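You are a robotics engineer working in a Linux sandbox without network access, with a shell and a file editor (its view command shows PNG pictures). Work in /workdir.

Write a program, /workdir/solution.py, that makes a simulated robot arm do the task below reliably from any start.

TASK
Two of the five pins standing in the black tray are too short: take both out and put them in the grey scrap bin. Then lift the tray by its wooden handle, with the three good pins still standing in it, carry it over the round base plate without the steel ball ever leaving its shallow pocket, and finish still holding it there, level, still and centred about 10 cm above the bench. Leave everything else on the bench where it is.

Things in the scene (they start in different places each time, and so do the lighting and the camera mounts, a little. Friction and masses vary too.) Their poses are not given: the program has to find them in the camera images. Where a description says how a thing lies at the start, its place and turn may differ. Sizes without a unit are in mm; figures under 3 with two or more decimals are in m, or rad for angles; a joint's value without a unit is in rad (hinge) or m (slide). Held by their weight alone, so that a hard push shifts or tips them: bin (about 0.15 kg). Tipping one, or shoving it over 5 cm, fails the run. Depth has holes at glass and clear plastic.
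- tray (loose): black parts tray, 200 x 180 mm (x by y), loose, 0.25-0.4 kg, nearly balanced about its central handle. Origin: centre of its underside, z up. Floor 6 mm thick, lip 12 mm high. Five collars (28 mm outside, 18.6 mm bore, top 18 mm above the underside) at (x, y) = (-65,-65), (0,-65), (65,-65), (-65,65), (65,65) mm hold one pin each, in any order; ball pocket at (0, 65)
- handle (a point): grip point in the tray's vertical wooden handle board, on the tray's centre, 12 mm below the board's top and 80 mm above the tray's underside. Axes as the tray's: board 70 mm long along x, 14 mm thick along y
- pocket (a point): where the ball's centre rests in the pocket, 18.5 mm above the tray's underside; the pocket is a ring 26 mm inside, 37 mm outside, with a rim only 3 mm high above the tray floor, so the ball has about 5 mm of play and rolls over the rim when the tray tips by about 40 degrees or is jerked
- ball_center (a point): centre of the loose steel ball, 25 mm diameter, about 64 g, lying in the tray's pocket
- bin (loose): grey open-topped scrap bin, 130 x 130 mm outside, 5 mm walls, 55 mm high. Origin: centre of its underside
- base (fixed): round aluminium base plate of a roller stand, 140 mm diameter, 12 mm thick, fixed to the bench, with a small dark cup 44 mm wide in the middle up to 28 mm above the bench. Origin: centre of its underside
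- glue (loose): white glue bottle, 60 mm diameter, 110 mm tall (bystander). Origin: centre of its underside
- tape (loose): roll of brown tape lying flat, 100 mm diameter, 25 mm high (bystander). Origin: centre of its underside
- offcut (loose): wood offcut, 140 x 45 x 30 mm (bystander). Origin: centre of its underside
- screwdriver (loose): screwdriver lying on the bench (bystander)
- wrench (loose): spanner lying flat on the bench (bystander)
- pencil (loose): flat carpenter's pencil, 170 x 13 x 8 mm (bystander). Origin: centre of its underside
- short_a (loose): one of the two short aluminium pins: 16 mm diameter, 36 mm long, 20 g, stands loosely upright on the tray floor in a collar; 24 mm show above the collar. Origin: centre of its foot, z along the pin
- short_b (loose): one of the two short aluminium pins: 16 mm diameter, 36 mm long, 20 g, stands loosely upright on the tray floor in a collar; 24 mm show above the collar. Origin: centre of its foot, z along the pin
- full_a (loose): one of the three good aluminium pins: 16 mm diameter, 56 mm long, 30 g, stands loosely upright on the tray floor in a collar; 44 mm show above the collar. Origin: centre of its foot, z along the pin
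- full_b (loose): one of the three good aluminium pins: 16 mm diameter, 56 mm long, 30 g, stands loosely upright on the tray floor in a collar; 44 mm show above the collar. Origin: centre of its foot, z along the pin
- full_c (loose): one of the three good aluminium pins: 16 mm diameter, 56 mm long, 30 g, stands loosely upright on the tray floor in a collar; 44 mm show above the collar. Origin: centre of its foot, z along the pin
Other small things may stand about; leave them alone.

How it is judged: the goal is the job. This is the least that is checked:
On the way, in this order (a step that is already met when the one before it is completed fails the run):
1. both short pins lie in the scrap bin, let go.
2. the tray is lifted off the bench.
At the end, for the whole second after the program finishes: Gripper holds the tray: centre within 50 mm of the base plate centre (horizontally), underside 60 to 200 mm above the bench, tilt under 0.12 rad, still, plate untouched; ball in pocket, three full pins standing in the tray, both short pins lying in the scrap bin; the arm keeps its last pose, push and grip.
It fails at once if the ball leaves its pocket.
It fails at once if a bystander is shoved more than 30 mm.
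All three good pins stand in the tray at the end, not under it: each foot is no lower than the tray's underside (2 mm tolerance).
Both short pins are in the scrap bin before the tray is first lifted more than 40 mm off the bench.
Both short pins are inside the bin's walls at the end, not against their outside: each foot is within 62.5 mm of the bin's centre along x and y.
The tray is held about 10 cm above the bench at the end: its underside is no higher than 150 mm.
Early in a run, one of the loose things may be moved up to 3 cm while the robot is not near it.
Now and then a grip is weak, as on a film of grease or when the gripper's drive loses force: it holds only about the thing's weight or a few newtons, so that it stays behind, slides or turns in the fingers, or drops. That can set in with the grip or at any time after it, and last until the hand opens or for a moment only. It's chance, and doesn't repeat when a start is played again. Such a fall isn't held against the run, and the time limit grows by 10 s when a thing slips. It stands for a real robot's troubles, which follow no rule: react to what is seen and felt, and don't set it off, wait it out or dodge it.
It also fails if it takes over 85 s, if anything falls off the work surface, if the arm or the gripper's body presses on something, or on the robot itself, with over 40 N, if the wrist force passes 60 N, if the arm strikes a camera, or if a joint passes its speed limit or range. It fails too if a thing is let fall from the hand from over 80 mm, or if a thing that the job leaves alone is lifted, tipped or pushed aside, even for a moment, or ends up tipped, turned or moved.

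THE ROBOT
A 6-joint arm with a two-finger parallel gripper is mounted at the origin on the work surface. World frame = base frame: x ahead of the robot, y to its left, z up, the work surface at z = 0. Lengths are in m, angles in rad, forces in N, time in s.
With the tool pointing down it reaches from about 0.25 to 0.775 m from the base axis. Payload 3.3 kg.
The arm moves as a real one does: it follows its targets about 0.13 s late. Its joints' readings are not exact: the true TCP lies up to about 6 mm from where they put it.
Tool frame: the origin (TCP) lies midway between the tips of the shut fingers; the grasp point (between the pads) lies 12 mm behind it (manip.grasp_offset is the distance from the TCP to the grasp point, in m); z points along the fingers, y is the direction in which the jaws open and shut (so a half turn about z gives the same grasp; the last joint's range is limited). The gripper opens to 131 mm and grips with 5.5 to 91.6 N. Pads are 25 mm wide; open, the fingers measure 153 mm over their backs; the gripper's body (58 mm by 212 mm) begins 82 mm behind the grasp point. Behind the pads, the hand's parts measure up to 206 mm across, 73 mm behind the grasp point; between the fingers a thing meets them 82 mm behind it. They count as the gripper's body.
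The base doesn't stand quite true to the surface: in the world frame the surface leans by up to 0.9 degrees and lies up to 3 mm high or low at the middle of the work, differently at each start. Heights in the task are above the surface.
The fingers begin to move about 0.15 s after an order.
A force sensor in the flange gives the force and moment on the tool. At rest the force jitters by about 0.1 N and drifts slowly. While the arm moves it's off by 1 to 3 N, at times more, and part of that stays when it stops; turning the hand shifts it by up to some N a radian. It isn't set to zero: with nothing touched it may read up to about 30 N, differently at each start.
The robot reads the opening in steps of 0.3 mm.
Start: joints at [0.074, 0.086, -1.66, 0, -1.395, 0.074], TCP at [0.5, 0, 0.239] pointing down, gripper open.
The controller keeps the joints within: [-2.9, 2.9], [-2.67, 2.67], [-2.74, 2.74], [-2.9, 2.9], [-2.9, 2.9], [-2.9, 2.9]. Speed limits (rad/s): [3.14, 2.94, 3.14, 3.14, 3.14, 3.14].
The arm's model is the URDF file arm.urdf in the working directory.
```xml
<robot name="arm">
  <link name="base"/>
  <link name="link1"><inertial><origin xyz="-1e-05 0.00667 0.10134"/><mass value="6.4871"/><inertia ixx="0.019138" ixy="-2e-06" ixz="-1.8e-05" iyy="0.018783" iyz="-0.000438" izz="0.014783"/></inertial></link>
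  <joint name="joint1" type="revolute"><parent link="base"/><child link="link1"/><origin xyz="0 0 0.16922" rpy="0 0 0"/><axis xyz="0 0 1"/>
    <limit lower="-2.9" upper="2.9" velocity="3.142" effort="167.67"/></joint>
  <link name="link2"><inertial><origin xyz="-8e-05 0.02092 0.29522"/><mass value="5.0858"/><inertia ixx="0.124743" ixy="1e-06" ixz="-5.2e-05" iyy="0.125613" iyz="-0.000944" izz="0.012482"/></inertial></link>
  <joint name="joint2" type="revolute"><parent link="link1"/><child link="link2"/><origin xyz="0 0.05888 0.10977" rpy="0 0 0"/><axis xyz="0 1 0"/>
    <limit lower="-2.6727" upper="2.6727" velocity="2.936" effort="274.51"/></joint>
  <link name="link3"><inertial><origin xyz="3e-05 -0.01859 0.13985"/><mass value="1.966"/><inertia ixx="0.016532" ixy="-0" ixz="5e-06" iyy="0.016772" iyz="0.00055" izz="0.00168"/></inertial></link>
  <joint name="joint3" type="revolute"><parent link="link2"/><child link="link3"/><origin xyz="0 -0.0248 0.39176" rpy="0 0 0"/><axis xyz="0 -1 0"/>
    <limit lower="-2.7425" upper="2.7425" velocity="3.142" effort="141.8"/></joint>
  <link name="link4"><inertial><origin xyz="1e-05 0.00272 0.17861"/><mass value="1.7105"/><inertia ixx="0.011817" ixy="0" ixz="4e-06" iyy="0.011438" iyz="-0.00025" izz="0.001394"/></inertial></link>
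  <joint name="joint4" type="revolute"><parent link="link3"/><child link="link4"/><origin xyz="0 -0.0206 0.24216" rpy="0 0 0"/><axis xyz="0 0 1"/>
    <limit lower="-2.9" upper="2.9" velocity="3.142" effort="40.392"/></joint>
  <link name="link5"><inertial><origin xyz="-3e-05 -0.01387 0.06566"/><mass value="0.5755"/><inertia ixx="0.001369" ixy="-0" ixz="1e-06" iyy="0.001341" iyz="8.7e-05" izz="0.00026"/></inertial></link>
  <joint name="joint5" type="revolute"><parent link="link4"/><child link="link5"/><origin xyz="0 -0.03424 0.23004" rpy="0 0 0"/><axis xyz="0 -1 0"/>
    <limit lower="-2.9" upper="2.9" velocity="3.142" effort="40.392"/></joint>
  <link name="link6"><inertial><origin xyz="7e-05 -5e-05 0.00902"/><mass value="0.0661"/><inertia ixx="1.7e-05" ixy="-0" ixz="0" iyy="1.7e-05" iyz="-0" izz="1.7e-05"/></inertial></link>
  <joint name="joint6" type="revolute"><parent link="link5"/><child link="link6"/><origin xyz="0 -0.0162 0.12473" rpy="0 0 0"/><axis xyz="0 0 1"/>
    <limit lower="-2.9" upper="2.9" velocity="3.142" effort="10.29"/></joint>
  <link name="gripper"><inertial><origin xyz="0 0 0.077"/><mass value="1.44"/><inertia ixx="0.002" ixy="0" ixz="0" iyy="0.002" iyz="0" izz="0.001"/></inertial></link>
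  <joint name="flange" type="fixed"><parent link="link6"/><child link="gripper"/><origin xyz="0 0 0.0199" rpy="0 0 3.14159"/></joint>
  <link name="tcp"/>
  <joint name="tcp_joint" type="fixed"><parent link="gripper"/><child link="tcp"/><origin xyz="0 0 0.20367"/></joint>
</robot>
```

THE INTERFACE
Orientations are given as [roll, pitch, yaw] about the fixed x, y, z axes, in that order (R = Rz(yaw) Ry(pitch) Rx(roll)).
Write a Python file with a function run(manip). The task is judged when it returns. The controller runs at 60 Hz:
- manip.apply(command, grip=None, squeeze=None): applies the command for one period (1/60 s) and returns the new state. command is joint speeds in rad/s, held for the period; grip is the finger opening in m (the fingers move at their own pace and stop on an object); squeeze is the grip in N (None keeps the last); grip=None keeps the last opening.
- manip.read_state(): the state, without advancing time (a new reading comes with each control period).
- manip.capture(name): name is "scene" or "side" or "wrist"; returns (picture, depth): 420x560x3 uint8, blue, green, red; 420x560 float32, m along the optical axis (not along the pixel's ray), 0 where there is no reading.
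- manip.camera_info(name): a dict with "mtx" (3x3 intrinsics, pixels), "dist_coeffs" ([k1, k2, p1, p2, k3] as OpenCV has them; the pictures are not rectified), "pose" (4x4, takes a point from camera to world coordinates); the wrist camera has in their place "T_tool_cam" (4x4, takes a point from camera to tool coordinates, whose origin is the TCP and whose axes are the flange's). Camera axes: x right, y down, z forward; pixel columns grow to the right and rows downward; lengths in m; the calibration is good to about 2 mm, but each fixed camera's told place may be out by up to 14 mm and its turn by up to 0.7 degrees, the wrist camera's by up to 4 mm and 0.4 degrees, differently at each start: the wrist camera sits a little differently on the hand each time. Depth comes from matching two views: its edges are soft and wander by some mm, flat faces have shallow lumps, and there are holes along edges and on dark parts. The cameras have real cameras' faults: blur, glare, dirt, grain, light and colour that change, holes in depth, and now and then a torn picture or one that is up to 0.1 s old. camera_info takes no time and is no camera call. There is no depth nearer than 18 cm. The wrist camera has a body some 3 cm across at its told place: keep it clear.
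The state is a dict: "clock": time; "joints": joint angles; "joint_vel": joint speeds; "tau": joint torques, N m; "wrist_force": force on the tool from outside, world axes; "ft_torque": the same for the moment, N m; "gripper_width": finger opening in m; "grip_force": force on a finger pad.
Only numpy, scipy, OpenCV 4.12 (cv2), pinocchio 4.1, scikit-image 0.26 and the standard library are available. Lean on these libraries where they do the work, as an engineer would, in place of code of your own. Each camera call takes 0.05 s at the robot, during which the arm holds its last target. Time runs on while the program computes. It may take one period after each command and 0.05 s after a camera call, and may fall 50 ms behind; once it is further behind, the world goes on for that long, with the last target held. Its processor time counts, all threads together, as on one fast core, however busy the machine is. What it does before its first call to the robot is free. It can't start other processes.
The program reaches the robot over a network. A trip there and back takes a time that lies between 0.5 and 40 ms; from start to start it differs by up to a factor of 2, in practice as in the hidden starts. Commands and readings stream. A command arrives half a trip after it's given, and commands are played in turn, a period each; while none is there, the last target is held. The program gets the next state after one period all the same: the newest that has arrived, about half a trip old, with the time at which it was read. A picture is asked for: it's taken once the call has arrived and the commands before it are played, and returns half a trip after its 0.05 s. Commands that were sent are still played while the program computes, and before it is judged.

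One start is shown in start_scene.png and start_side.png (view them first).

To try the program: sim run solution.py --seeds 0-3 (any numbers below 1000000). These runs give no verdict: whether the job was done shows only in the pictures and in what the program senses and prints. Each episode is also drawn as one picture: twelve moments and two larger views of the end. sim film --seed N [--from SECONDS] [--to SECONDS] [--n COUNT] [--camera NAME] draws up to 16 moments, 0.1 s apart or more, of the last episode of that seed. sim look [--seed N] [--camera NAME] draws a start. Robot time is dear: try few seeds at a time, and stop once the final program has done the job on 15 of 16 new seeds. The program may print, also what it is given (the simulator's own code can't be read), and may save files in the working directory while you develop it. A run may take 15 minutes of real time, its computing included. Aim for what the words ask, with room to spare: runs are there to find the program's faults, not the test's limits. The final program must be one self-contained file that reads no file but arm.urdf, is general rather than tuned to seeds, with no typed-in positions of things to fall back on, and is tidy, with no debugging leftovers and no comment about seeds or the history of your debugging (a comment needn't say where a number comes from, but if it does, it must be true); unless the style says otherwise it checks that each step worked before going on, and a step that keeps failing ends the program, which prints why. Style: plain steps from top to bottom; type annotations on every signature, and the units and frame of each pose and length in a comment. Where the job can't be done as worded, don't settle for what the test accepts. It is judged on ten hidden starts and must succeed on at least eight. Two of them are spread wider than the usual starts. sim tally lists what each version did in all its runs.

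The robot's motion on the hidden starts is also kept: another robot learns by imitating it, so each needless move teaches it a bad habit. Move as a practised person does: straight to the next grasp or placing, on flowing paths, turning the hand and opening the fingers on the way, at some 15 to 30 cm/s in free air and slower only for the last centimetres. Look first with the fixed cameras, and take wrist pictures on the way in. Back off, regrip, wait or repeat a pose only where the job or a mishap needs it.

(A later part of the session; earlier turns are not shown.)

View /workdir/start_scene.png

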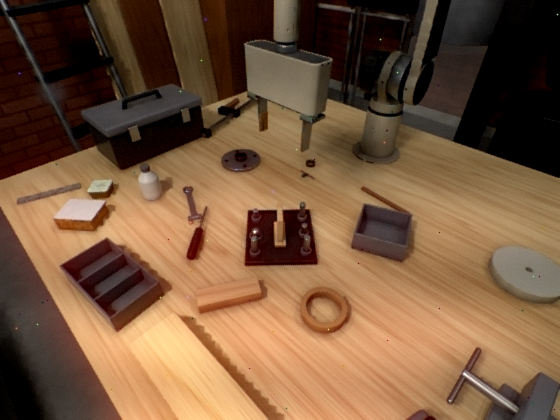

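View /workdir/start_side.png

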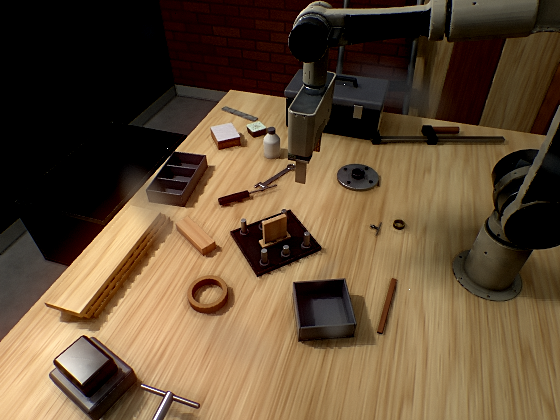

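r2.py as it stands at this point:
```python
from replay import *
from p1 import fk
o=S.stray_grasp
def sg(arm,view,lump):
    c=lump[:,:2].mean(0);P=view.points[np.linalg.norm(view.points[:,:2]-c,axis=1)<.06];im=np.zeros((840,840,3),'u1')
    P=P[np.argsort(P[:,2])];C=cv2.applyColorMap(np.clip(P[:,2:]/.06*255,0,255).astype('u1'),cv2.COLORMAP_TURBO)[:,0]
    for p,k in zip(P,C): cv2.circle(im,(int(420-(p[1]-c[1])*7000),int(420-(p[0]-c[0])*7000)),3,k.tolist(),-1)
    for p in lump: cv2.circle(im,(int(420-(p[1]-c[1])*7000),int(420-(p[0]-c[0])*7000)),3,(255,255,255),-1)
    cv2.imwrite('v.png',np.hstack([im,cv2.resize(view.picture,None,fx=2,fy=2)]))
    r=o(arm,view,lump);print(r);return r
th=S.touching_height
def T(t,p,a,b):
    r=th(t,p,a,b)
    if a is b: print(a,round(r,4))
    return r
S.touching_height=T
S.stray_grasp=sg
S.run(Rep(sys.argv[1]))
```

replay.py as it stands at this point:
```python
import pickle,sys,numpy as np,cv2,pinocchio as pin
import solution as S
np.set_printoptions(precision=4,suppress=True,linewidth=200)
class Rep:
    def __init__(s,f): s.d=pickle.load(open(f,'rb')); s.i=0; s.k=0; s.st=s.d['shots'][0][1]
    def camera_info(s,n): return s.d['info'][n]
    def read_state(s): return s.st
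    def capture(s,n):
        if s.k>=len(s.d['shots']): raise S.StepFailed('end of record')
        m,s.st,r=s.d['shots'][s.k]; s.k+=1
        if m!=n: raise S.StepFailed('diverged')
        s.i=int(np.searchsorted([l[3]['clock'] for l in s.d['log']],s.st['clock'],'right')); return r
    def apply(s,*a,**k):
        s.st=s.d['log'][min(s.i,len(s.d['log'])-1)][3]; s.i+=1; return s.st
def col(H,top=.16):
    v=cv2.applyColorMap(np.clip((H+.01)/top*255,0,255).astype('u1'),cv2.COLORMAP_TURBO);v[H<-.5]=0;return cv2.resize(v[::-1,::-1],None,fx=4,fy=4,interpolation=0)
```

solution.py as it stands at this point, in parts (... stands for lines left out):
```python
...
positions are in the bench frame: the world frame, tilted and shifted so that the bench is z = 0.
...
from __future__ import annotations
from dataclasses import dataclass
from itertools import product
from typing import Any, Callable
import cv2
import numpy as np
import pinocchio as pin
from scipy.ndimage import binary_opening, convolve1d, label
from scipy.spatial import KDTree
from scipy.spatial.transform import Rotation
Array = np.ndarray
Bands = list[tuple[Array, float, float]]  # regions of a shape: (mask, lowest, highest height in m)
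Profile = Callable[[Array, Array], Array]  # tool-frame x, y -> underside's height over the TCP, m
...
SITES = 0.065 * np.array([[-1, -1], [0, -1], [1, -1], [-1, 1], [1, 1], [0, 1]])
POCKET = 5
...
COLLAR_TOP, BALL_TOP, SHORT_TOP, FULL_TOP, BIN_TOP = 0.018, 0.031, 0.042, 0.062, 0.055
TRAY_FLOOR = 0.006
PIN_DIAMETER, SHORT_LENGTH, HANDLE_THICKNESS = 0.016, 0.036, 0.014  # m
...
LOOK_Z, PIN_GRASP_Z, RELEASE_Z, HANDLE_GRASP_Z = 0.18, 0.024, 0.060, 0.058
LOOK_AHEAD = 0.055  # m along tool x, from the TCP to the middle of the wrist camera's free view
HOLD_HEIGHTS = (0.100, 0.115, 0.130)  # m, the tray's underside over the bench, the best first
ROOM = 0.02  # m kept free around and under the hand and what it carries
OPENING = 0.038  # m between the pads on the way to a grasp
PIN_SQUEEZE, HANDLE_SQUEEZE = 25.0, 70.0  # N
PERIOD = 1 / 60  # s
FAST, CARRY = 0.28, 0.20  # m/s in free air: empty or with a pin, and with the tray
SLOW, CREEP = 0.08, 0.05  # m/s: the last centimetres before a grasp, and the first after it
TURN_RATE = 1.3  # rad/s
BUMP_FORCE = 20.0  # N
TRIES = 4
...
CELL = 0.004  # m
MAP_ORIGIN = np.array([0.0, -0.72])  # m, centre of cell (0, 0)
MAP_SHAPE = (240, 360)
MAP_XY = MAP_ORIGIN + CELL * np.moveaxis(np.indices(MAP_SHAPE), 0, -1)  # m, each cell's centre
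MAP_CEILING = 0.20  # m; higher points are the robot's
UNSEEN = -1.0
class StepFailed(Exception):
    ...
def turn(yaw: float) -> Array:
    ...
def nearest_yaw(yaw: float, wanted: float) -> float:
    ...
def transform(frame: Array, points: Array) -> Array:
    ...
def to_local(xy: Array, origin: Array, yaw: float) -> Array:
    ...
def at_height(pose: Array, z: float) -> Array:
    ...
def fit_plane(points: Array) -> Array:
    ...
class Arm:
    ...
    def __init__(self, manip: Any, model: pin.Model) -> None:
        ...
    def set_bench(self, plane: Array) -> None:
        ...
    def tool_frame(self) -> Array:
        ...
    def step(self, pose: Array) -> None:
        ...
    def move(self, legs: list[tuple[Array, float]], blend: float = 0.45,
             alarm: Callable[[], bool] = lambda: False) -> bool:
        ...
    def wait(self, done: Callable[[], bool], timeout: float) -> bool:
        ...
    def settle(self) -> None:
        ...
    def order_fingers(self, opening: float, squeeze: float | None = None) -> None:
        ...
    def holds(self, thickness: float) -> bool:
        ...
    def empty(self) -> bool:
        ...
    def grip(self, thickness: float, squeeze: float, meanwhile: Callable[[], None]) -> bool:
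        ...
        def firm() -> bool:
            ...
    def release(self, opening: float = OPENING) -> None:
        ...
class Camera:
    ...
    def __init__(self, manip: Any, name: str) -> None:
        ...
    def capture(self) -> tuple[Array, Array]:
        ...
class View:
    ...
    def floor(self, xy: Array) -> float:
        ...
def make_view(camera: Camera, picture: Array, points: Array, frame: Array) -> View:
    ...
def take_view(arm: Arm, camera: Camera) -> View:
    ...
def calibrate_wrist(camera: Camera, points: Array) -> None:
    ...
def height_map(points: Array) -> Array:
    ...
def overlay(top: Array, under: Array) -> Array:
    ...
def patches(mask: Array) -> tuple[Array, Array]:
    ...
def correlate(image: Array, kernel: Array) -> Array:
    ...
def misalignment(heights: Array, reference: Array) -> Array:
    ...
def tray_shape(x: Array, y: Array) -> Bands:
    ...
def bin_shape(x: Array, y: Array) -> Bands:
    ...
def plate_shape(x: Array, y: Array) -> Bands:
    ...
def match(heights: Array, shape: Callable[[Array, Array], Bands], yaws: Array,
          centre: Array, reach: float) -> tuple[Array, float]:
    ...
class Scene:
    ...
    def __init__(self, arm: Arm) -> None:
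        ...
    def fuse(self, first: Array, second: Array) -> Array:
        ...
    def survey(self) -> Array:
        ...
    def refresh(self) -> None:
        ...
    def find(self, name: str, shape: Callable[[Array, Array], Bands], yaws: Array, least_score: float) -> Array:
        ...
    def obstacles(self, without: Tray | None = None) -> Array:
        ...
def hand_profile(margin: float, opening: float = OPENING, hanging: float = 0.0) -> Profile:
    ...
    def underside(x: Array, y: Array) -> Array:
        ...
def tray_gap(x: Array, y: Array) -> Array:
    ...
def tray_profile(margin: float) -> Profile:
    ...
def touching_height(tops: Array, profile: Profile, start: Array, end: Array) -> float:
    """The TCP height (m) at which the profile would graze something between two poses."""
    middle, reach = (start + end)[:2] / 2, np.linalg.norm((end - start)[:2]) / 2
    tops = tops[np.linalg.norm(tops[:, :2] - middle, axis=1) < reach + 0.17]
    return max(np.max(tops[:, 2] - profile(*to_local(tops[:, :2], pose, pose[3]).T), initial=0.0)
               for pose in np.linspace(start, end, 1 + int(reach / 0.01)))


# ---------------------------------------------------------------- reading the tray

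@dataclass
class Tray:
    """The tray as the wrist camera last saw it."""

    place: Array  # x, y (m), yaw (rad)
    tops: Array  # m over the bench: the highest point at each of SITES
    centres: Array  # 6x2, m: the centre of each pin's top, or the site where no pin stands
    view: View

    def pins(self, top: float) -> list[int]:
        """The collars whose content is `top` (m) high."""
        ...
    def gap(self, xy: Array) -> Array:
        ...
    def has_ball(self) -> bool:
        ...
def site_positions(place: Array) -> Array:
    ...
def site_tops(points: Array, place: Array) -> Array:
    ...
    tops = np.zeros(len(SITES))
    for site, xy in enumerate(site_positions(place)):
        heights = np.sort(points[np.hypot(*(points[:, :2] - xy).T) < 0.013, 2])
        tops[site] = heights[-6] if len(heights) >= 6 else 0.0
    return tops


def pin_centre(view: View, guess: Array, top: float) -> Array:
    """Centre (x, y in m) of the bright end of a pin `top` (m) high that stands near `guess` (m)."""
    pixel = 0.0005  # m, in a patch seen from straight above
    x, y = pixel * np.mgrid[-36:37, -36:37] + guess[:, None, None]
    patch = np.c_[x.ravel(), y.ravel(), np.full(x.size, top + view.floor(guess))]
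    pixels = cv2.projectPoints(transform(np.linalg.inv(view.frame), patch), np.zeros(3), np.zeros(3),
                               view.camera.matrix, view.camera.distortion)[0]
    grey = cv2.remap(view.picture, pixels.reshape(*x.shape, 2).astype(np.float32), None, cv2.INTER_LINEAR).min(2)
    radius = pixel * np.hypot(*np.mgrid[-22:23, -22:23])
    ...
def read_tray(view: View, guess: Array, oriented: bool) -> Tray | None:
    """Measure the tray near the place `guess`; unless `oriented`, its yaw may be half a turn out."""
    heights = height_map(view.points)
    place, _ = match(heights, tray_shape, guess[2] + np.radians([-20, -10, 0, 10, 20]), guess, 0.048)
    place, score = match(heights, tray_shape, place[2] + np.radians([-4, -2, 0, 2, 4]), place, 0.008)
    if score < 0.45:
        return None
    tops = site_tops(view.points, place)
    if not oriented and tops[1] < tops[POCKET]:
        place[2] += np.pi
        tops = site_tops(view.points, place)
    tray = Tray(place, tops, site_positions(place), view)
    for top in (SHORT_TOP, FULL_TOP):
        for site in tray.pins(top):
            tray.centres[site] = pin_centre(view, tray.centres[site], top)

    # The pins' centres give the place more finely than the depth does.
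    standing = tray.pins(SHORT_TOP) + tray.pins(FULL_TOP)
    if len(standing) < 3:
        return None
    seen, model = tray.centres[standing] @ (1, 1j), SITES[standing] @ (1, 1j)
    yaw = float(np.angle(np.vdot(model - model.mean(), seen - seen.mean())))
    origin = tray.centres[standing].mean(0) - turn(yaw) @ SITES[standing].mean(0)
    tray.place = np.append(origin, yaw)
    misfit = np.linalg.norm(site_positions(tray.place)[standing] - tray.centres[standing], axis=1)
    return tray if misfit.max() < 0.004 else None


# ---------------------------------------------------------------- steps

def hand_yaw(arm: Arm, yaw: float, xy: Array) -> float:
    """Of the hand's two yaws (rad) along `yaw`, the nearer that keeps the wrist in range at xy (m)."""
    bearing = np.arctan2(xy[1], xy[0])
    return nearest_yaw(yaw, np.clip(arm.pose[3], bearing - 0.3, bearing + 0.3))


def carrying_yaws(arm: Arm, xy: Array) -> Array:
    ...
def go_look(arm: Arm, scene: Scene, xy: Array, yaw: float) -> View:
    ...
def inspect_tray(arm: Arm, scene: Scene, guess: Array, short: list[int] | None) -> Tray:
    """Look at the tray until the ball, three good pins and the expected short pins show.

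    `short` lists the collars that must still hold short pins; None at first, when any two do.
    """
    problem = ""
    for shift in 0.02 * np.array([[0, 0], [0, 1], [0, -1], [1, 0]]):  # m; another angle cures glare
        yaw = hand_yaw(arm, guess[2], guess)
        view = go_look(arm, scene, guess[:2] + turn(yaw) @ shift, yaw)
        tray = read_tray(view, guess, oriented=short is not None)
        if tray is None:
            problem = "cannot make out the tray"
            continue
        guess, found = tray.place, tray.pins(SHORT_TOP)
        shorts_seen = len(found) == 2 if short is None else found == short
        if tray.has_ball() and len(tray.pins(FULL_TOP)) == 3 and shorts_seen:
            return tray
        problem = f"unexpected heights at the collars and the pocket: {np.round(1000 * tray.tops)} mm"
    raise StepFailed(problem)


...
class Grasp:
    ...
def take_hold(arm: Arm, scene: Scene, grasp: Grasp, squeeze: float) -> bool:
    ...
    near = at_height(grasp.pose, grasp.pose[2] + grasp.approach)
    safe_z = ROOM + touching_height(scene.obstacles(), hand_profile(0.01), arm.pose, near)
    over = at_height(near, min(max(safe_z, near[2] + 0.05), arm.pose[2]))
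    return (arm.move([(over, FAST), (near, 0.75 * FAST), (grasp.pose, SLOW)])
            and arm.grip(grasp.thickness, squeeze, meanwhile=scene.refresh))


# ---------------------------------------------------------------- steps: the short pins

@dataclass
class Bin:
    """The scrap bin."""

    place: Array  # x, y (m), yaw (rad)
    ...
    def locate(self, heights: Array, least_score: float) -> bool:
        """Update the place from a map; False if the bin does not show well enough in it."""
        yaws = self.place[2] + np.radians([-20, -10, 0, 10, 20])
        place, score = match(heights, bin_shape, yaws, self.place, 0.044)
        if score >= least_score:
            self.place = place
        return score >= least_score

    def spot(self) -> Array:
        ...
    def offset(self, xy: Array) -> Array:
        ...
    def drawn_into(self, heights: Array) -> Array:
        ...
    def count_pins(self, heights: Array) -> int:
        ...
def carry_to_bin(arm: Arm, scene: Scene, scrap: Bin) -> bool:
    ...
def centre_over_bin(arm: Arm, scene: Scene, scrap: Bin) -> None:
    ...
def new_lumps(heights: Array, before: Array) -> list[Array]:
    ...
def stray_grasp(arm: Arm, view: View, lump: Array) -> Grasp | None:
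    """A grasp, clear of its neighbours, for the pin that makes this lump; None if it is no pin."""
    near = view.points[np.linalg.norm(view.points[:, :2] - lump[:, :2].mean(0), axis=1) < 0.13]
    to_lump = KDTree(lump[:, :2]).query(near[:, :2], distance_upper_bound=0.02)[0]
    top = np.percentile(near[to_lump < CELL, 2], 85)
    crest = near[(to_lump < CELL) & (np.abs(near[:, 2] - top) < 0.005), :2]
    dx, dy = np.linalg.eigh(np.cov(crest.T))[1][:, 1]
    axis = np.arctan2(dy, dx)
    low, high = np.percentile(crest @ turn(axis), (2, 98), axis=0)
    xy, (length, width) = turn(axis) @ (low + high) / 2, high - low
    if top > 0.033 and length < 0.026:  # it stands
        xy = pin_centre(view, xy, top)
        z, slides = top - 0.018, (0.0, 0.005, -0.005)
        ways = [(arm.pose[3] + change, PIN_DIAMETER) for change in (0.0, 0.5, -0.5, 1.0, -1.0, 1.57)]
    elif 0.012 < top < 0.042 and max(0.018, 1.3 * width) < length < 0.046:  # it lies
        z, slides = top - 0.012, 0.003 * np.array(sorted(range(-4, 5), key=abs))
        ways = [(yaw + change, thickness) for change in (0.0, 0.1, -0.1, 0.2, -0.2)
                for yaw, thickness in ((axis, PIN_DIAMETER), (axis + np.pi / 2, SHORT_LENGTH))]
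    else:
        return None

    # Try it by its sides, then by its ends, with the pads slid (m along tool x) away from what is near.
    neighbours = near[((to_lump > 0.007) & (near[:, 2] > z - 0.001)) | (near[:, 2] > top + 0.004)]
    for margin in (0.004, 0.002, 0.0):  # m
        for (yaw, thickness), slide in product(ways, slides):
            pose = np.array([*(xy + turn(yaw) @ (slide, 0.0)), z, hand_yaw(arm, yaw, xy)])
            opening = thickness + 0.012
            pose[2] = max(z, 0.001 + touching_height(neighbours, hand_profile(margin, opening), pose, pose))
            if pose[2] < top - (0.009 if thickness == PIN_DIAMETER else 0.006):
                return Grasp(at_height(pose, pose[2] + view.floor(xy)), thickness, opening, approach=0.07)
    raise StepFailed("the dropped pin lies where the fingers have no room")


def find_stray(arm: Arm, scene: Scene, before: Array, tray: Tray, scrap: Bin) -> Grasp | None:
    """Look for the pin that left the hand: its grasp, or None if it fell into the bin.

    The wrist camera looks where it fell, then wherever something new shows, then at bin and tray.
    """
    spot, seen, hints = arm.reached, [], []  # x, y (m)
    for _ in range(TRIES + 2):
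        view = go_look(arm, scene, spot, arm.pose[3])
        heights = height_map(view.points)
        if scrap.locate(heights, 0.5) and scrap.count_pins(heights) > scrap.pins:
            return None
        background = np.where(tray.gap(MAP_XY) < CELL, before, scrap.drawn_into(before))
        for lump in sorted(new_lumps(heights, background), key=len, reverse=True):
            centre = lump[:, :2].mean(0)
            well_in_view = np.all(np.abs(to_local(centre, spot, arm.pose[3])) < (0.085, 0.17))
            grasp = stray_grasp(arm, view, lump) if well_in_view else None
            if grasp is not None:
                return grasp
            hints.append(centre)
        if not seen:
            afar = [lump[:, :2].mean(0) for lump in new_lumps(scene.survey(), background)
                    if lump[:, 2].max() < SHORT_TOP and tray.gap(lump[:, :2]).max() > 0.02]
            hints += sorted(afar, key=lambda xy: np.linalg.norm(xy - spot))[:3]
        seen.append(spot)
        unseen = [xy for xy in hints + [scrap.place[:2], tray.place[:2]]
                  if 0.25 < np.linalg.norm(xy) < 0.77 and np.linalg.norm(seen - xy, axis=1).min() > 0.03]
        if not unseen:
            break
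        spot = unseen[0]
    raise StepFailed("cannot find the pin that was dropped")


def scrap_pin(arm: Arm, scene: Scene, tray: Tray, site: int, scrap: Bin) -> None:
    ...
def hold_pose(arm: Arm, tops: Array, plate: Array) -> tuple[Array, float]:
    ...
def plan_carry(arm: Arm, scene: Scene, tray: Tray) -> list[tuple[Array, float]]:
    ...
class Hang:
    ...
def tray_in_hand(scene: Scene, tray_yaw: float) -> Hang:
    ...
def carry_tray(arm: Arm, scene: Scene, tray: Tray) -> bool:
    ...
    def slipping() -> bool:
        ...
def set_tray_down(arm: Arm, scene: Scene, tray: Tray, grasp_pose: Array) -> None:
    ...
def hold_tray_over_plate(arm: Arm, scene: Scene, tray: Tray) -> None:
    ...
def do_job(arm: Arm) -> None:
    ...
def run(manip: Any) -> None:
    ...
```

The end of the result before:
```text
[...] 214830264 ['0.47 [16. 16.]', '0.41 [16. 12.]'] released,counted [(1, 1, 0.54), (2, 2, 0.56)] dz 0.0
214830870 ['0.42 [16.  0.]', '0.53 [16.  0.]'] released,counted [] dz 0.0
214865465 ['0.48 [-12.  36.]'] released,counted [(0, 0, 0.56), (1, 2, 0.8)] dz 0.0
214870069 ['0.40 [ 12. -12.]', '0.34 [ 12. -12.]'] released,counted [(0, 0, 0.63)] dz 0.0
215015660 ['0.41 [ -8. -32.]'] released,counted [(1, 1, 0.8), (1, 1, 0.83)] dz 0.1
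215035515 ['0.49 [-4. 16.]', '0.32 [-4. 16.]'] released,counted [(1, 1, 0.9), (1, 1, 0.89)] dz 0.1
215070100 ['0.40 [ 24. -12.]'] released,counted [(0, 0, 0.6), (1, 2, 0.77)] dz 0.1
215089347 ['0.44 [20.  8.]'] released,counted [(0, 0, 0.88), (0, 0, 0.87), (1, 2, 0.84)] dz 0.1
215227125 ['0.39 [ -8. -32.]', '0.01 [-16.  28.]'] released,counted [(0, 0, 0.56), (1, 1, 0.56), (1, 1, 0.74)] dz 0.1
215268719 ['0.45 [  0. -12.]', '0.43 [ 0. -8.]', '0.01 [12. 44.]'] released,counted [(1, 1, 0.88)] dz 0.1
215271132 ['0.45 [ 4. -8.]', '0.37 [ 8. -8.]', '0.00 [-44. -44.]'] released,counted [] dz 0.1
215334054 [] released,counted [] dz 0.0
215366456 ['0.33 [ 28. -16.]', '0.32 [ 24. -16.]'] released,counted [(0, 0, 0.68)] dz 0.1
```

```bash
cd /workdir; python3 r2.py rec/215334054.pkl | grep '^\[' | awk '{print $NF, $0}' | sort -n | head -5; cat > r5.py <<'E'
from replay import *
o=[]
for f,c in (('214740411',(.44,-.26)),('214770097',(.56,-.264))):
    r=Rep(f'rec/{f}.pkl');a=S.Arm(r,pin.buildModelFromUrdf('arm.urdf'));sc=S.Scene(a);b0=sc.find('',S.bin_shape,np.radians(np.arange(0,90,10)),.3);r.k=2
    v=S.take_view(a,sc.wrist);H=S.height_map(v.points);b=S.Bin(b0);print(b.locate(H,.5),b.place,b.count_pins(H))
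    H=H+.02*(abs(b.offset(S.MAP_XY)-.052)<.002)
    i,j=((np.array(c)-S.MAP_ORIGIN)/S.CELL).astype(int);o.append(cv2.resize(col(H[i-35:i+35,j-35:j+35],.08),None,fx=2,fy=2))
cv2.imwrite('v.png',np.hstack(o))
E
python3 r5.py
```

View /workdir/v.png

```text
0.0 [ 0.364   0.224   0.06   -0.0036] 0.0
0.0 [ 0.364   0.224   0.06   -0.1336] 0.0
0.0 [ 0.364   0.224   0.06   -0.2636] 0.0
0.0 [ 0.364   0.224   0.06   -0.3936] 0.0
0.0 [ 0.364   0.224   0.06   -0.5236] 0.0
True [ 0.44   -0.256   0.1745] 2
True [ 0.564  -0.26    1.2217] 1
```

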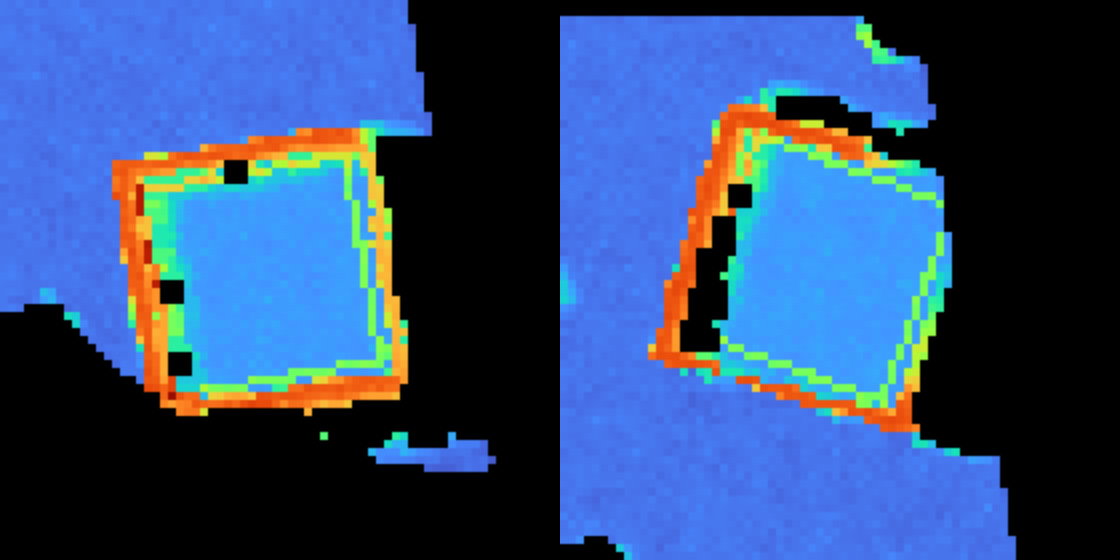

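```bash
cd /workdir; cat > ed.py <<'E'
s=open('solution.py').read()
def rep(a,b):
    global s
    assert s.count(a)==1,(s.count(a),a); s=s.replace(a,b)
rep('''        if scrap.locate(heights, 0.5) and scrap.count_pins(heights) > scrap.pins:
''','''        over_bin = scrap.locate(heights, 0.5) and scrap.offset(spot) < 0.06  # from aside, its walls smear
        if over_bin and scrap.count_pins(heights) > scrap.pins:
''')
rep("self.place, 0.044)","self.place, 0.052)")
open('solution.py','w').write(s)
E
python3 ed.py; python3 r2.py rec/215334054.pkl | grep '^\[' | grep -v " 0.06 " | awk '{print $NF, $0}' | sort -n | head -5
```

```text
0.0092 [ 0.4061  0.1387  0.0037 -1.4776] 0.0092
0.0092 [ 0.4064  0.1357  0.0037 -1.4776] 0.0092
0.0092 [ 0.4067  0.1327  0.0037 -1.4776] 0.0092
0.0093 [ 0.4061  0.1387  0.0037 -1.4776] 0.0093
0.0093 [ 0.4064  0.1357  0.0037 -1.4776] 0.0093
```

```bash
cd /workdir; sed -i 's/PIN_DIAMETER else 0.006)/PIN_DIAMETER else 0.005)/' solution.py; source inj.sh; inj "{0:('b',0.16),2:('b',0.14)}" 13 | grep -v -E "bin False|read_tray"; inj "{1:('b',0.14)}" 14 | grep -v -E "bin False|read_tray"; ls -t pics | head -2
```

```text
seed 13: ran (30.37 s, 0.47 s of it while the program computed)
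  peaks (forces smoothed over 0.04 s; joint_speed as a share of its limit): {'wrist_N': 6.24, 'joint_speed': 0.5}
  printed:
    INJECT b 0.16 [ 0.4652  0.1015  0.1357 -0.5236] 4.725
    The pin is not in the hand; looking for it.
    lump 42 [0.407  0.146  0.0151] 0.017629968002438545 Grasp(pose=array([ 0.4084,  0.1352,  0.0108, -1.496 ]), thickness=0.036, opening=0.048, approach=0.07)
    5.58-6.47 find_stray Grasp(pose=array([ 0.4084,  0.1352,  0.0108, -1.496 ]), thickness=0.036, opening=0.048, approach=0.07)
    INJECT b 0.14 [ 0.4481  0.1168  0.1358 -0.4862] 16.225
    The pin is not in the hand; looking for it.
    lump 40 [0.3972 0.0818 0.0155] 0.01737494394183159 Grasp(pose=array([ 0.397 ,  0.0812,  0.0041, -1.5007]), thickness=0.016, opening=0.028, approach=0.07)
    17.07-17.90 find_stray Grasp(pose=array([ 0.397 ,  0.0812,  0.0041, -1.5007]), thickness=0.016, opening=0.028, approach=0.07)
    25.80-25.80 plan_carry (np.float64(0.159), array([ 0.528 , -0.256 ,  0.1588, -0.5146]))
    26.47-26.53 tray_in_hand Hang(slide=np.float64(0.0005794450099889676), tilt=np.float64(0.005480962402599058), ball_seen=np.True_)
    28.95-29.02 tray_in_hand Hang(slide=np.float64(0.0006252264345221505), tilt=np.float64(0.004824227569667525), ball_seen=np.True_)
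    Done: the short pins are in the bin and the tray is held over the plate.
    rec/215585096.pkl t=29.0
1 run
seed 14: ran (27.02 s, 0.47 s of it while the program computed)
  peaks (forces smoothed over 0.04 s; joint_speed as a share of its limit): {'wrist_N': 6.05, 'joint_speed': 0.37}
  printed:
    INJECT b 0.14 [ 0.5304  0.2166  0.0916 -0.3319] 12.0833
    The pin is not in the hand; looking for it.
    lump 29 [0.5721 0.2716 0.0156] 0.018027661368250847 Grasp(pose=array([ 0.5768,  0.2629,  0.0018, -1.2229]), thickness=0.036, opening=0.048, approach=0.07)
    12.93-14.03 find_stray Grasp(pose=array([ 0.5768,  0.2629,  0.0018, -1.2229]), thickness=0.036, opening=0.048, approach=0.07)
    22.25-22.25 plan_carry (np.float64(0.158), array([ 0.372 , -0.412 ,  0.1581, -0.0478]))
    22.92-22.98 tray_in_hand Hang(slide=np.float64(0.0002672590611463273), tilt=np.float64(0.003067508378135472), ball_seen=np.True_)
    25.58-25.66 tray_in_hand Hang(slide=np.float64(0.00026041860360058195), tilt=np.float64(0.003219693099205498), ball_seen=np.True_)
    Done: the short pins are in the bin and the tray is held over the plate.
    rec/215613314.pkl t=25.7
1 run
film_32_14.png
film_31_13.png
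```

```bash
cd /workdir; cat > ed.py <<'E'
s=open('solution.py').read()
def rep(a,b):
    global s
    assert s.count(a)==1,(s.count(a),a); s=s.replace(a,b)
def between(a,b,new):
    global s
    i=s.index(a); j=s.index(b,i); s=s[:i]+new+s[j:]
rep('''    view: View

    def pins''','''    view: View
    precise: bool = False  # whether the pins' centres agree on the place

    def pins''')
between('''    if len(standing) < 3:''','# ---------------------------------------------------------------- steps\n','''    if len(standing) >= 3:
        seen, model = tray.centres[standing] @ (1, 1j), SITES[standing] @ (1, 1j)
        yaw = float(np.angle(np.vdot(model - model.mean(), seen - seen.mean())))
        fine = np.append(tray.centres[standing].mean(0) - turn(yaw) @ SITES[standing].mean(0), yaw)
        if np.linalg.norm(site_positions(fine)[standing] - tray.centres[standing], axis=1).max() < 0.003:
            tray.place, tray.precise = fine, True
    return tray


''')
rep("if tray.has_ball() and len","if tray.precise and tray.has_ball() and len")
rep('problem = f"unexpected heights at the collars and the pocket: {np.round(1000 * tray.tops)} mm"','problem = f"the tray\'s pins and ball are not as expected; their tops are at {np.round(1000 * tray.tops)} mm"')
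rep("guess, 0.048)","guess, 0.056)")
rep("-- steps\n","-- steps: looking and gripping\n")
open('solution.py','w').write(s)
E
python3 ed.py; cat > i2.txt <<'E'
_it=inspect_tray; _offs=[(.035,0,.2),(-.035,0.0,-.2),(.02,.03,.1)]
def inspect_tray(arm,scene,guess,short):
    o=np.array(_offs.pop(0) if _offs else (0,0,0)); o[:2]=turn(hand_yaw(arm,guess[2],guess))@o[:2]
    return _it(arm,scene,guess+o,short)
E
python3 mkdev.py i2.txt; sim run dev.py --seeds 18 | grep -v "bin True"; sed -n '/^def correlate/,/^# -* steps: the short/p' solution.py; awk 'length>120' solution.py
```

View /workdir/pics/film_32_14.png

```text
seed 18: ran (22.97 s, 0.3 s of it while the program computed)
  peaks (forces smoothed over 0.04 s; joint_speed as a share of its limit): {'wrist_N': 5.84, 'joint_speed': 0.37}
  printed:
    1.82-1.87 read_tray (array([ 0.5882,  0.0735, -2.4554]), array([63., 43., 63., 43., 63., 31.]), 'floor 0.0007', array([0.1, 0.8, 0.4, 0.9, 0.1, 2.6]))
    8.39-8.39 read_tray (array([ 0.584,  0.072, -2.446]), array([64., 18., 64., 43., 64., 32.]), 'floor -0.0001', array([2.1, 0. , 1.1, 5.7, 3.2, 0. ]))
    9.22-9.22 read_tray (array([ 0.5854,  0.0739, -2.4361]), array([63., 19., 64., 44., 64., 31.]), 'floor 0.0002', array([0.1, 1.7, 0.8, 0.6, 0.3, 2.9]))
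    16.57-16.57 read_tray (array([ 0.5835,  0.0737, -2.44  ]), array([64., 18., 66., 18., 64., 31.]), 'floor -0.0000', array([0.3, 2.4, 0.1, 2.3, 0.2, 2.3]))
    17.98-17.98 plan_carry (np.float64(0.158), array([ 0.472 , -0.284 ,  0.158 ,  0.7016]))
    18.65-18.72 tray_in_hand Hang(slide=np.float64(1.5577617048730813e-05), tilt=np.float64(0.0036047815847411865), ball_seen=np.True_)
    21.60-21.67 tray_in_hand Hang(slide=np.float64(-1.0241092434845611e-05), tilt=np.float64(0.0037931969948871687), ball_seen=np.True_)
    Done: the short pins are in the bin and the tray is held over the plate.
    rec/215669208.pkl t=21.7
seed 18 drawn, picture: /workdir/pics/film_33_18.png
1 run
def correlate(image: Array, kernel: Array) -> Array:
    """Sum of products for each position of the kernel inside the image."""
    return cv2.matchTemplate(image.astype(np.float32), kernel.astype(np.float32), cv2.TM_CCORR)


def misalignment(heights: Array, reference: Array) -> Array:
    """The shift (x, y in m) that best lays one map on another."""
    span = 8  # cells
    inner = reference[span:-span, span:-span]
    a, b = np.clip(heights, 0.0, 0.03), np.clip(inner, 0.0, 0.03)
    power = correlate(a * a, inner > UNSEEN) * correlate(heights > UNSEEN, b * b)
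    score = correlate(a, b) / np.sqrt(np.maximum(power, 1e-9))
    if score.max() < 0.6:
        return np.zeros(2)
    return CELL * (span - np.array(np.unravel_index(score.argmax(), score.shape)))


def tray_shape(x: Array, y: Array) -> Bands:
    """Handle, pins and ball, floor and the bench around, at tray-frame x, y (m)."""
    to_site = np.hypot(np.minimum(np.abs(x), np.abs(np.abs(x) - 0.065)), np.abs(y) - 0.065)
    to_handle = np.maximum(np.abs(x) - 0.035, np.abs(y) - 0.007)
    to_edge = np.maximum(np.abs(x) - 0.100, np.abs(y) - 0.090)
    return [(to_handle < 0, 0.07, 0.105),
            (to_site < 0.012, 0.015, 0.07),
            ((to_edge < 0) & (to_site > 0.02) & (to_handle > 0.015), 0.004, 0.016),
            ((to_edge > 0.003) & (to_edge < 0.015), -0.006, 0.004)]


def bin_shape(x: Array, y: Array) -> Bands:
    """The two pairs of walls, the floor and the bench around, at bin-frame x, y (m)."""
    to_edge = np.maximum(np.abs(x), np.abs(y)) - 0.065
    rim = (to_edge > -0.006) & (to_edge < 0.001)
    return [(rim & (np.abs(x) > np.abs(y)), 0.036, 0.065),
            (rim & (np.abs(x) <= np.abs(y)), 0.036, 0.065),
            (to_edge < -0.02, -0.002, 0.03),
            ((to_edge > 0.012) & (to_edge < 0.028), -0.006, 0.03)]


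def plate_shape(x: Array, y: Array) -> Bands:
    """Cup, plate and the bench around, at x, y (m) from the plate's centre."""
    radius = np.hypot(x, y)
    return [(radius < 0.018, 0.016, 0.034),
            ((radius > 0.03) & (radius < 0.068), 0.008, 0.017),
            ((radius > 0.075) & (radius < 0.09), -0.006, 0.006)]


def match(heights: Array, shape: Callable[[Array, Array], Bands], yaws: Array,
          centre: Array, reach: float) -> tuple[Array, float]:
    """The shape's best place within `reach` (m) of `centre` (m), and its score (1 is perfect)."""
    half, span = 39, round(reach / CELL)  # cells
    middle = np.round((centre[:2] - MAP_ORIGIN) / CELL)
    size = 2 * (half + span) + 1
    window = cv2.warpAffine(heights, np.c_[np.eye(2), half + span - middle[::-1]], (size, size),
                            flags=cv2.INTER_NEAREST, borderValue=UNSEEN)
    grid = CELL * np.mgrid[-half:half + 1, -half:half + 1]
    votes = [np.where((window > low) & (window < high), 1, -1) * (window > UNSEEN)
             for _, low, high in shape(*grid)]
    best_place, best_score = np.zeros(3), -np.inf
    for yaw in yaws:
        bands = shape(*np.tensordot(turn(-yaw), grid, 1))
        score = np.mean([correlate(vote, mask / mask.sum()) for vote, (mask, _, _) in zip(votes, bands)], 0)
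        if score.max() > best_score:
            cell = middle - span + np.unravel_index(score.argmax(), score.shape)
            best_place, best_score = np.append(MAP_ORIGIN + CELL * cell, yaw), float(score.max())
    return best_place, best_score


class Scene:
    """The cameras, and a height map of the whole bench made from them."""

    def __init__(self, arm: Arm) -> None:
        self.arm = arm
        self.wrist = Camera(arm.manip, "wrist")
        self.fixed = [Camera(arm.manip, "scene"), Camera(arm.manip, "side")]
        views = [take_view(arm, camera) for camera in self.fixed]
        picture, points = self.wrist.capture()
        calibrate_wrist(self.wrist, points)
        close = make_view(self.wrist, picture, points, arm.tool_frame() @ self.wrist.mount)
        arm.set_bench(close.plane)
        # The fixed cameras' told places are rough: lay their maps on the wrist camera's.
        close_map = height_map(close.points)
        maps = []
        for view in views:
            shift = misalignment(height_map(view.points), close_map)
            view.camera.mount[:2, 3] += shift
            maps.append(height_map(view.points + np.append(shift, 0.0)))
        self.heights = overlay(close_map, self.fuse(*maps))

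    def fuse(self, first: Array, second: Array) -> Array:
        """One map from the two fixed cameras' maps; the nearer camera, which smears less, counts first."""
        ranges = [np.linalg.norm(MAP_XY - camera.mount[:2, 3], axis=-1) for camera in self.fixed]
        return np.where(ranges[0] < ranges[1], overlay(first, second), overlay(second, first))

    def survey(self) -> Array:
        """A fresh map from the fixed cameras, with the cells under the hand left unseen."""
        heights = self.fuse(*[height_map(take_view(self.arm, camera).points) for camera in self.fixed])
        heights[np.all(np.abs(to_local(MAP_XY, self.arm.pose, self.arm.pose[3])) < (0.10, 0.13), axis=-1)] = UNSEEN
        return heights

    def refresh(self) -> None:
        """Bring the map up to date with the fixed cameras."""
        self.heights = overlay(self.survey(), self.heights)

    def find(self, name: str, shape: Callable[[Array, Array], Bands], yaws: Array, least_score: float) -> Array:
        """The place of a shape anywhere in front of the robot, trying these yaws (rad)."""
        for _ in range(TRIES):
            place, score = match(self.heights, shape, yaws, np.array([0.3, 0.0]), 0.56)
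            if score >= least_score:
                return place
            self.refresh()
        raise StepFailed(f"cannot find the {name}")

    def obstacles(self, without: Tray | None = None) -> Array:
        """Nx3 tops (m) of the things on the bench; the tray can be left out."""
        heights = cv2.medianBlur(self.heights, 3)
        tops = np.c_[MAP_XY[heights > 0.02], heights[heights > 0.02]]
        return tops if without is None else tops[without.gap(tops[:, :2]) > 0.01]


def hand_profile(margin: float, opening: float = OPENING, hanging: float = 0.0) -> Profile:
    """The hand, widened by `margin`, with a pin that hangs `hanging` below the TCP (all m)."""
    def underside(x: Array, y: Array) -> Array:
        x, y = np.abs(x) - margin, np.abs(y) - margin
        fingers = np.clip((y - opening / 2 - 0.006) / 0.31, 0.0, 0.084)
        lowest = np.where(x < 0.013, np.where(y < 0.018, -hanging, fingers), 0.084)
        return np.where((x < 0.029) & (y < 0.106), lowest, np.inf)
    return underside


def tray_gap(x: Array, y: Array) -> Array:
    """How far (m) the points at tray-frame x, y (m) lie outside the tray's outline."""
    return np.hypot(np.maximum(np.abs(x) - 0.100, 0.0), np.maximum(np.abs(y) - 0.090, 0.0))


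def tray_profile(margin: float) -> Profile:
    """The carried tray, widened by `margin` (m)."""
    return lambda x, y: np.where(tray_gap(x, y) < margin, -HANDLE_GRASP_Z, np.inf)


def touching_height(tops: Array, profile: Profile, start: Array, end: Array) -> float:
    """The TCP height (m) at which the profile would graze something between two poses."""
    middle, reach = (start + end)[:2] / 2, np.linalg.norm((end - start)[:2]) / 2
    tops = tops[np.linalg.norm(tops[:, :2] - middle, axis=1) < reach + 0.17]
    return max(np.max(tops[:, 2] - profile(*to_local(tops[:, :2], pose, pose[3]).T), initial=0.0)
               for pose in np.linspace(start, end, 1 + int(reach / 0.01)))


# ---------------------------------------------------------------- reading the tray

@dataclass
class Tray:
    """The tray as the wrist camera last saw it."""

    place: Array  # x, y (m), yaw (rad)
    tops: Array  # m over the bench: the highest point at each of SITES
    centres: Array  # 6x2, m: the centre of each pin's top, or the site where no pin stands
    view: View
    precise: bool = False  # whether the pins' centres agree on the place

    def pins(self, top: float) -> list[int]:
        """The collars whose content is `top` (m) high."""
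        return [site for site in range(POCKET) if abs(self.tops[site] - top) < 0.007]

    def gap(self, xy: Array) -> Array:
        """How far (m) bench points (m) lie outside the tray's outline."""
        local = to_local(xy, self.place, self.place[2])
        return tray_gap(local[..., 0], local[..., 1])

    def has_ball(self) -> bool:
        """Whether the ball shows in its pocket."""
        return abs(self.tops[POCKET] - BALL_TOP) < 0.005


def site_positions(place: Array) -> Array:
    """6x2 bench positions (m) of the SITES of a tray at this place."""
    return place[:2] + SITES @ turn(place[2]).T


def site_tops(points: Array, place: Array) -> Array:
    """The height (m) of what stands at each of the SITES; 0 where there is no depth."""
    points = points[(points[:, 2] > 0.012) & (points[:, 2] < 0.075)]
    tops = np.zeros(len(SITES))
    for site, xy in enumerate(site_positions(place)):
        heights = np.sort(points[np.hypot(*(points[:, :2] - xy).T) < 0.013, 2])
        tops[site] = heights[-6] if len(heights) >= 6 else 0.0
    return tops


def pin_centre(view: View, guess: Array, top: float) -> Array:
    """Centre (x, y in m) of the bright end of a pin `top` (m) high that stands near `guess` (m)."""
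    pixel = 0.0005  # m, in a patch seen from straight above
    x, y = pixel * np.mgrid[-36:37, -36:37] + guess[:, None, None]
    patch = np.c_[x.ravel(), y.ravel(), np.full(x.size, top + view.floor(guess))]
    pixels = cv2.projectPoints(transform(np.linalg.inv(view.frame), patch), np.zeros(3), np.zeros(3),
                               view.camera.matrix, view.camera.distortion)[0]
    grey = cv2.remap(view.picture, pixels.reshape(*x.shape, 2).astype(np.float32), None, cv2.INTER_LINEAR).min(2)
    radius = pixel * np.hypot(*np.mgrid[-22:23, -22:23])
    disc = radius < PIN_DIAMETER / 2
    ring = ~disc & (radius < 0.011)
    score = correlate(grey, disc / disc.sum() - ring / ring.sum())
    return guess + pixel * (np.array(np.unravel_index(score.argmax(), score.shape)) - score.shape[0] // 2)


def read_tray(view: View, guess: Array, oriented: bool) -> Tray | None:
    """Measure the tray near the place `guess`; unless `oriented`, its yaw may be half a turn out."""
    heights = height_map(view.points)
    place, _ = match(heights, tray_shape, guess[2] + np.radians([-20, -10, 0, 10, 20]), guess, 0.056)
    place, score = match(heights, tray_shape, place[2] + np.radians([-4, -2, 0, 2, 4]), place, 0.008)
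    if score < 0.45:
        return None
    tops = site_tops(view.points, place)
    if not oriented and tops[1] < tops[POCKET]:
        place[2] += np.pi
        tops = site_tops(view.points, place)
    tray = Tray(place, tops, site_positions(place), view)
    for top in (SHORT_TOP, FULL_TOP):
        for site in tray.pins(top):
            tray.centres[site] = pin_centre(view, tray.centres[site], top)

    # The pins' centres give the place more finely than the depth does.
    standing = tray.pins(SHORT_TOP) + tray.pins(FULL_TOP)
    if len(standing) >= 3:
        seen, model = tray.centres[standing] @ (1, 1j), SITES[standing] @ (1, 1j)
        yaw = float(np.angle(np.vdot(model - model.mean(), seen - seen.mean())))
        fine = np.append(tray.centres[standing].mean(0) - turn(yaw) @ SITES[standing].mean(0), yaw)
        if np.linalg.norm(site_positions(fine)[standing] - tray.centres[standing], axis=1).max() < 0.003:
            tray.place, tray.precise = fine, True
    return tray


# ---------------------------------------------------------------- steps: looking and gripping

def hand_yaw(arm: Arm, yaw: float, xy: Array) -> float:
    """Of the hand's two yaws (rad) along `yaw`, the nearer that keeps the wrist in range at xy (m)."""
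    bearing = np.arctan2(xy[1], xy[0])
    return nearest_yaw(yaw, np.clip(arm.pose[3], bearing - 0.3, bearing + 0.3))


def carrying_yaws(arm: Arm, xy: Array) -> Array:
    """Yaws (rad) the hand may have on arriving at xy (m), the least turn first."""
    bearing = np.arctan2(xy[1], xy[0])
    return np.clip(arm.pose[3] + 0.13 * np.array(sorted(range(-6, 7), key=abs)), bearing - 2.6, bearing + 2.6)


def go_look(arm: Arm, scene: Scene, xy: Array, yaw: float) -> View:
    """Bring the wrist camera over xy (m), with the hand at `yaw` (rad), and capture."""
    pose = np.array([*(xy[:2] - turn(yaw) @ (LOOK_AHEAD, 0.0)), LOOK_Z, yaw])
    legs = [(pose, FAST)]
    safe_z = 0.025 + touching_height(scene.obstacles(), hand_profile(0.015), arm.pose, pose)
    if arm.pose[2] < safe_z:
        legs.insert(0, (at_height(arm.pose, min(safe_z, LOOK_Z)), FAST))
    if not arm.move(legs):
        raise StepFailed("the hand bumped into something in free air")
    arm.settle()
    return take_view(arm, scene.wrist)


def inspect_tray(arm: Arm, scene: Scene, guess: Array, short: list[int] | None) -> Tray:
    """Look at the tray until the ball, three good pins and the expected short pins show.

    `short` lists the collars that must still hold short pins; None at first, when any two do.
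    """
    problem = ""
    for shift in 0.02 * np.array([[0, 0], [0, 1], [0, -1], [1, 0]]):  # m; another angle cures glare
        yaw = hand_yaw(arm, guess[2], guess)
        view = go_look(arm, scene, guess[:2] + turn(yaw) @ shift, yaw)
        tray = read_tray(view, guess, oriented=short is not None)
        if tray is None:
            problem = "cannot make out the tray"
            continue
        guess, found = tray.place, tray.pins(SHORT_TOP)
        shorts_seen = len(found) == 2 if short is None else found == short
        if tray.precise and tray.has_ball() and len(tray.pins(FULL_TOP)) == 3 and shorts_seen:
            return tray
        problem = f"the tray's pins and ball are not as expected; their tops are at {np.round(1000 * tray.tops)} mm"
    raise StepFailed(problem)


@dataclass
class Grasp:
    """How to take hold of a thing."""

    pose: Array  # x, y, z (m), yaw (rad)
    thickness: float  # m between the pads once they hold it
    opening: float = OPENING  # m between the pads on the way in
    approach: float = 0.02  # m: the last stretch, which is taken slowly


def take_hold(arm: Arm, scene: Scene, grasp: Grasp, squeeze: float) -> bool:
    """Swing in over a grasp, come down and close with `squeeze` (N); True if the thing is held."""
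    arm.order_fingers(grasp.opening)
    near = at_height(grasp.pose, grasp.pose[2] + grasp.approach)
    safe_z = ROOM + touching_height(scene.obstacles(), hand_profile(0.01), arm.pose, near)
    over = at_height(near, min(max(safe_z, near[2] + 0.05), arm.pose[2]))
    return (arm.move([(over, FAST), (near, 0.75 * FAST), (grasp.pose, SLOW)])
            and arm.grip(grasp.thickness, squeeze, meanwhile=scene.refresh))


# ---------------------------------------------------------------- steps: the short pins
```

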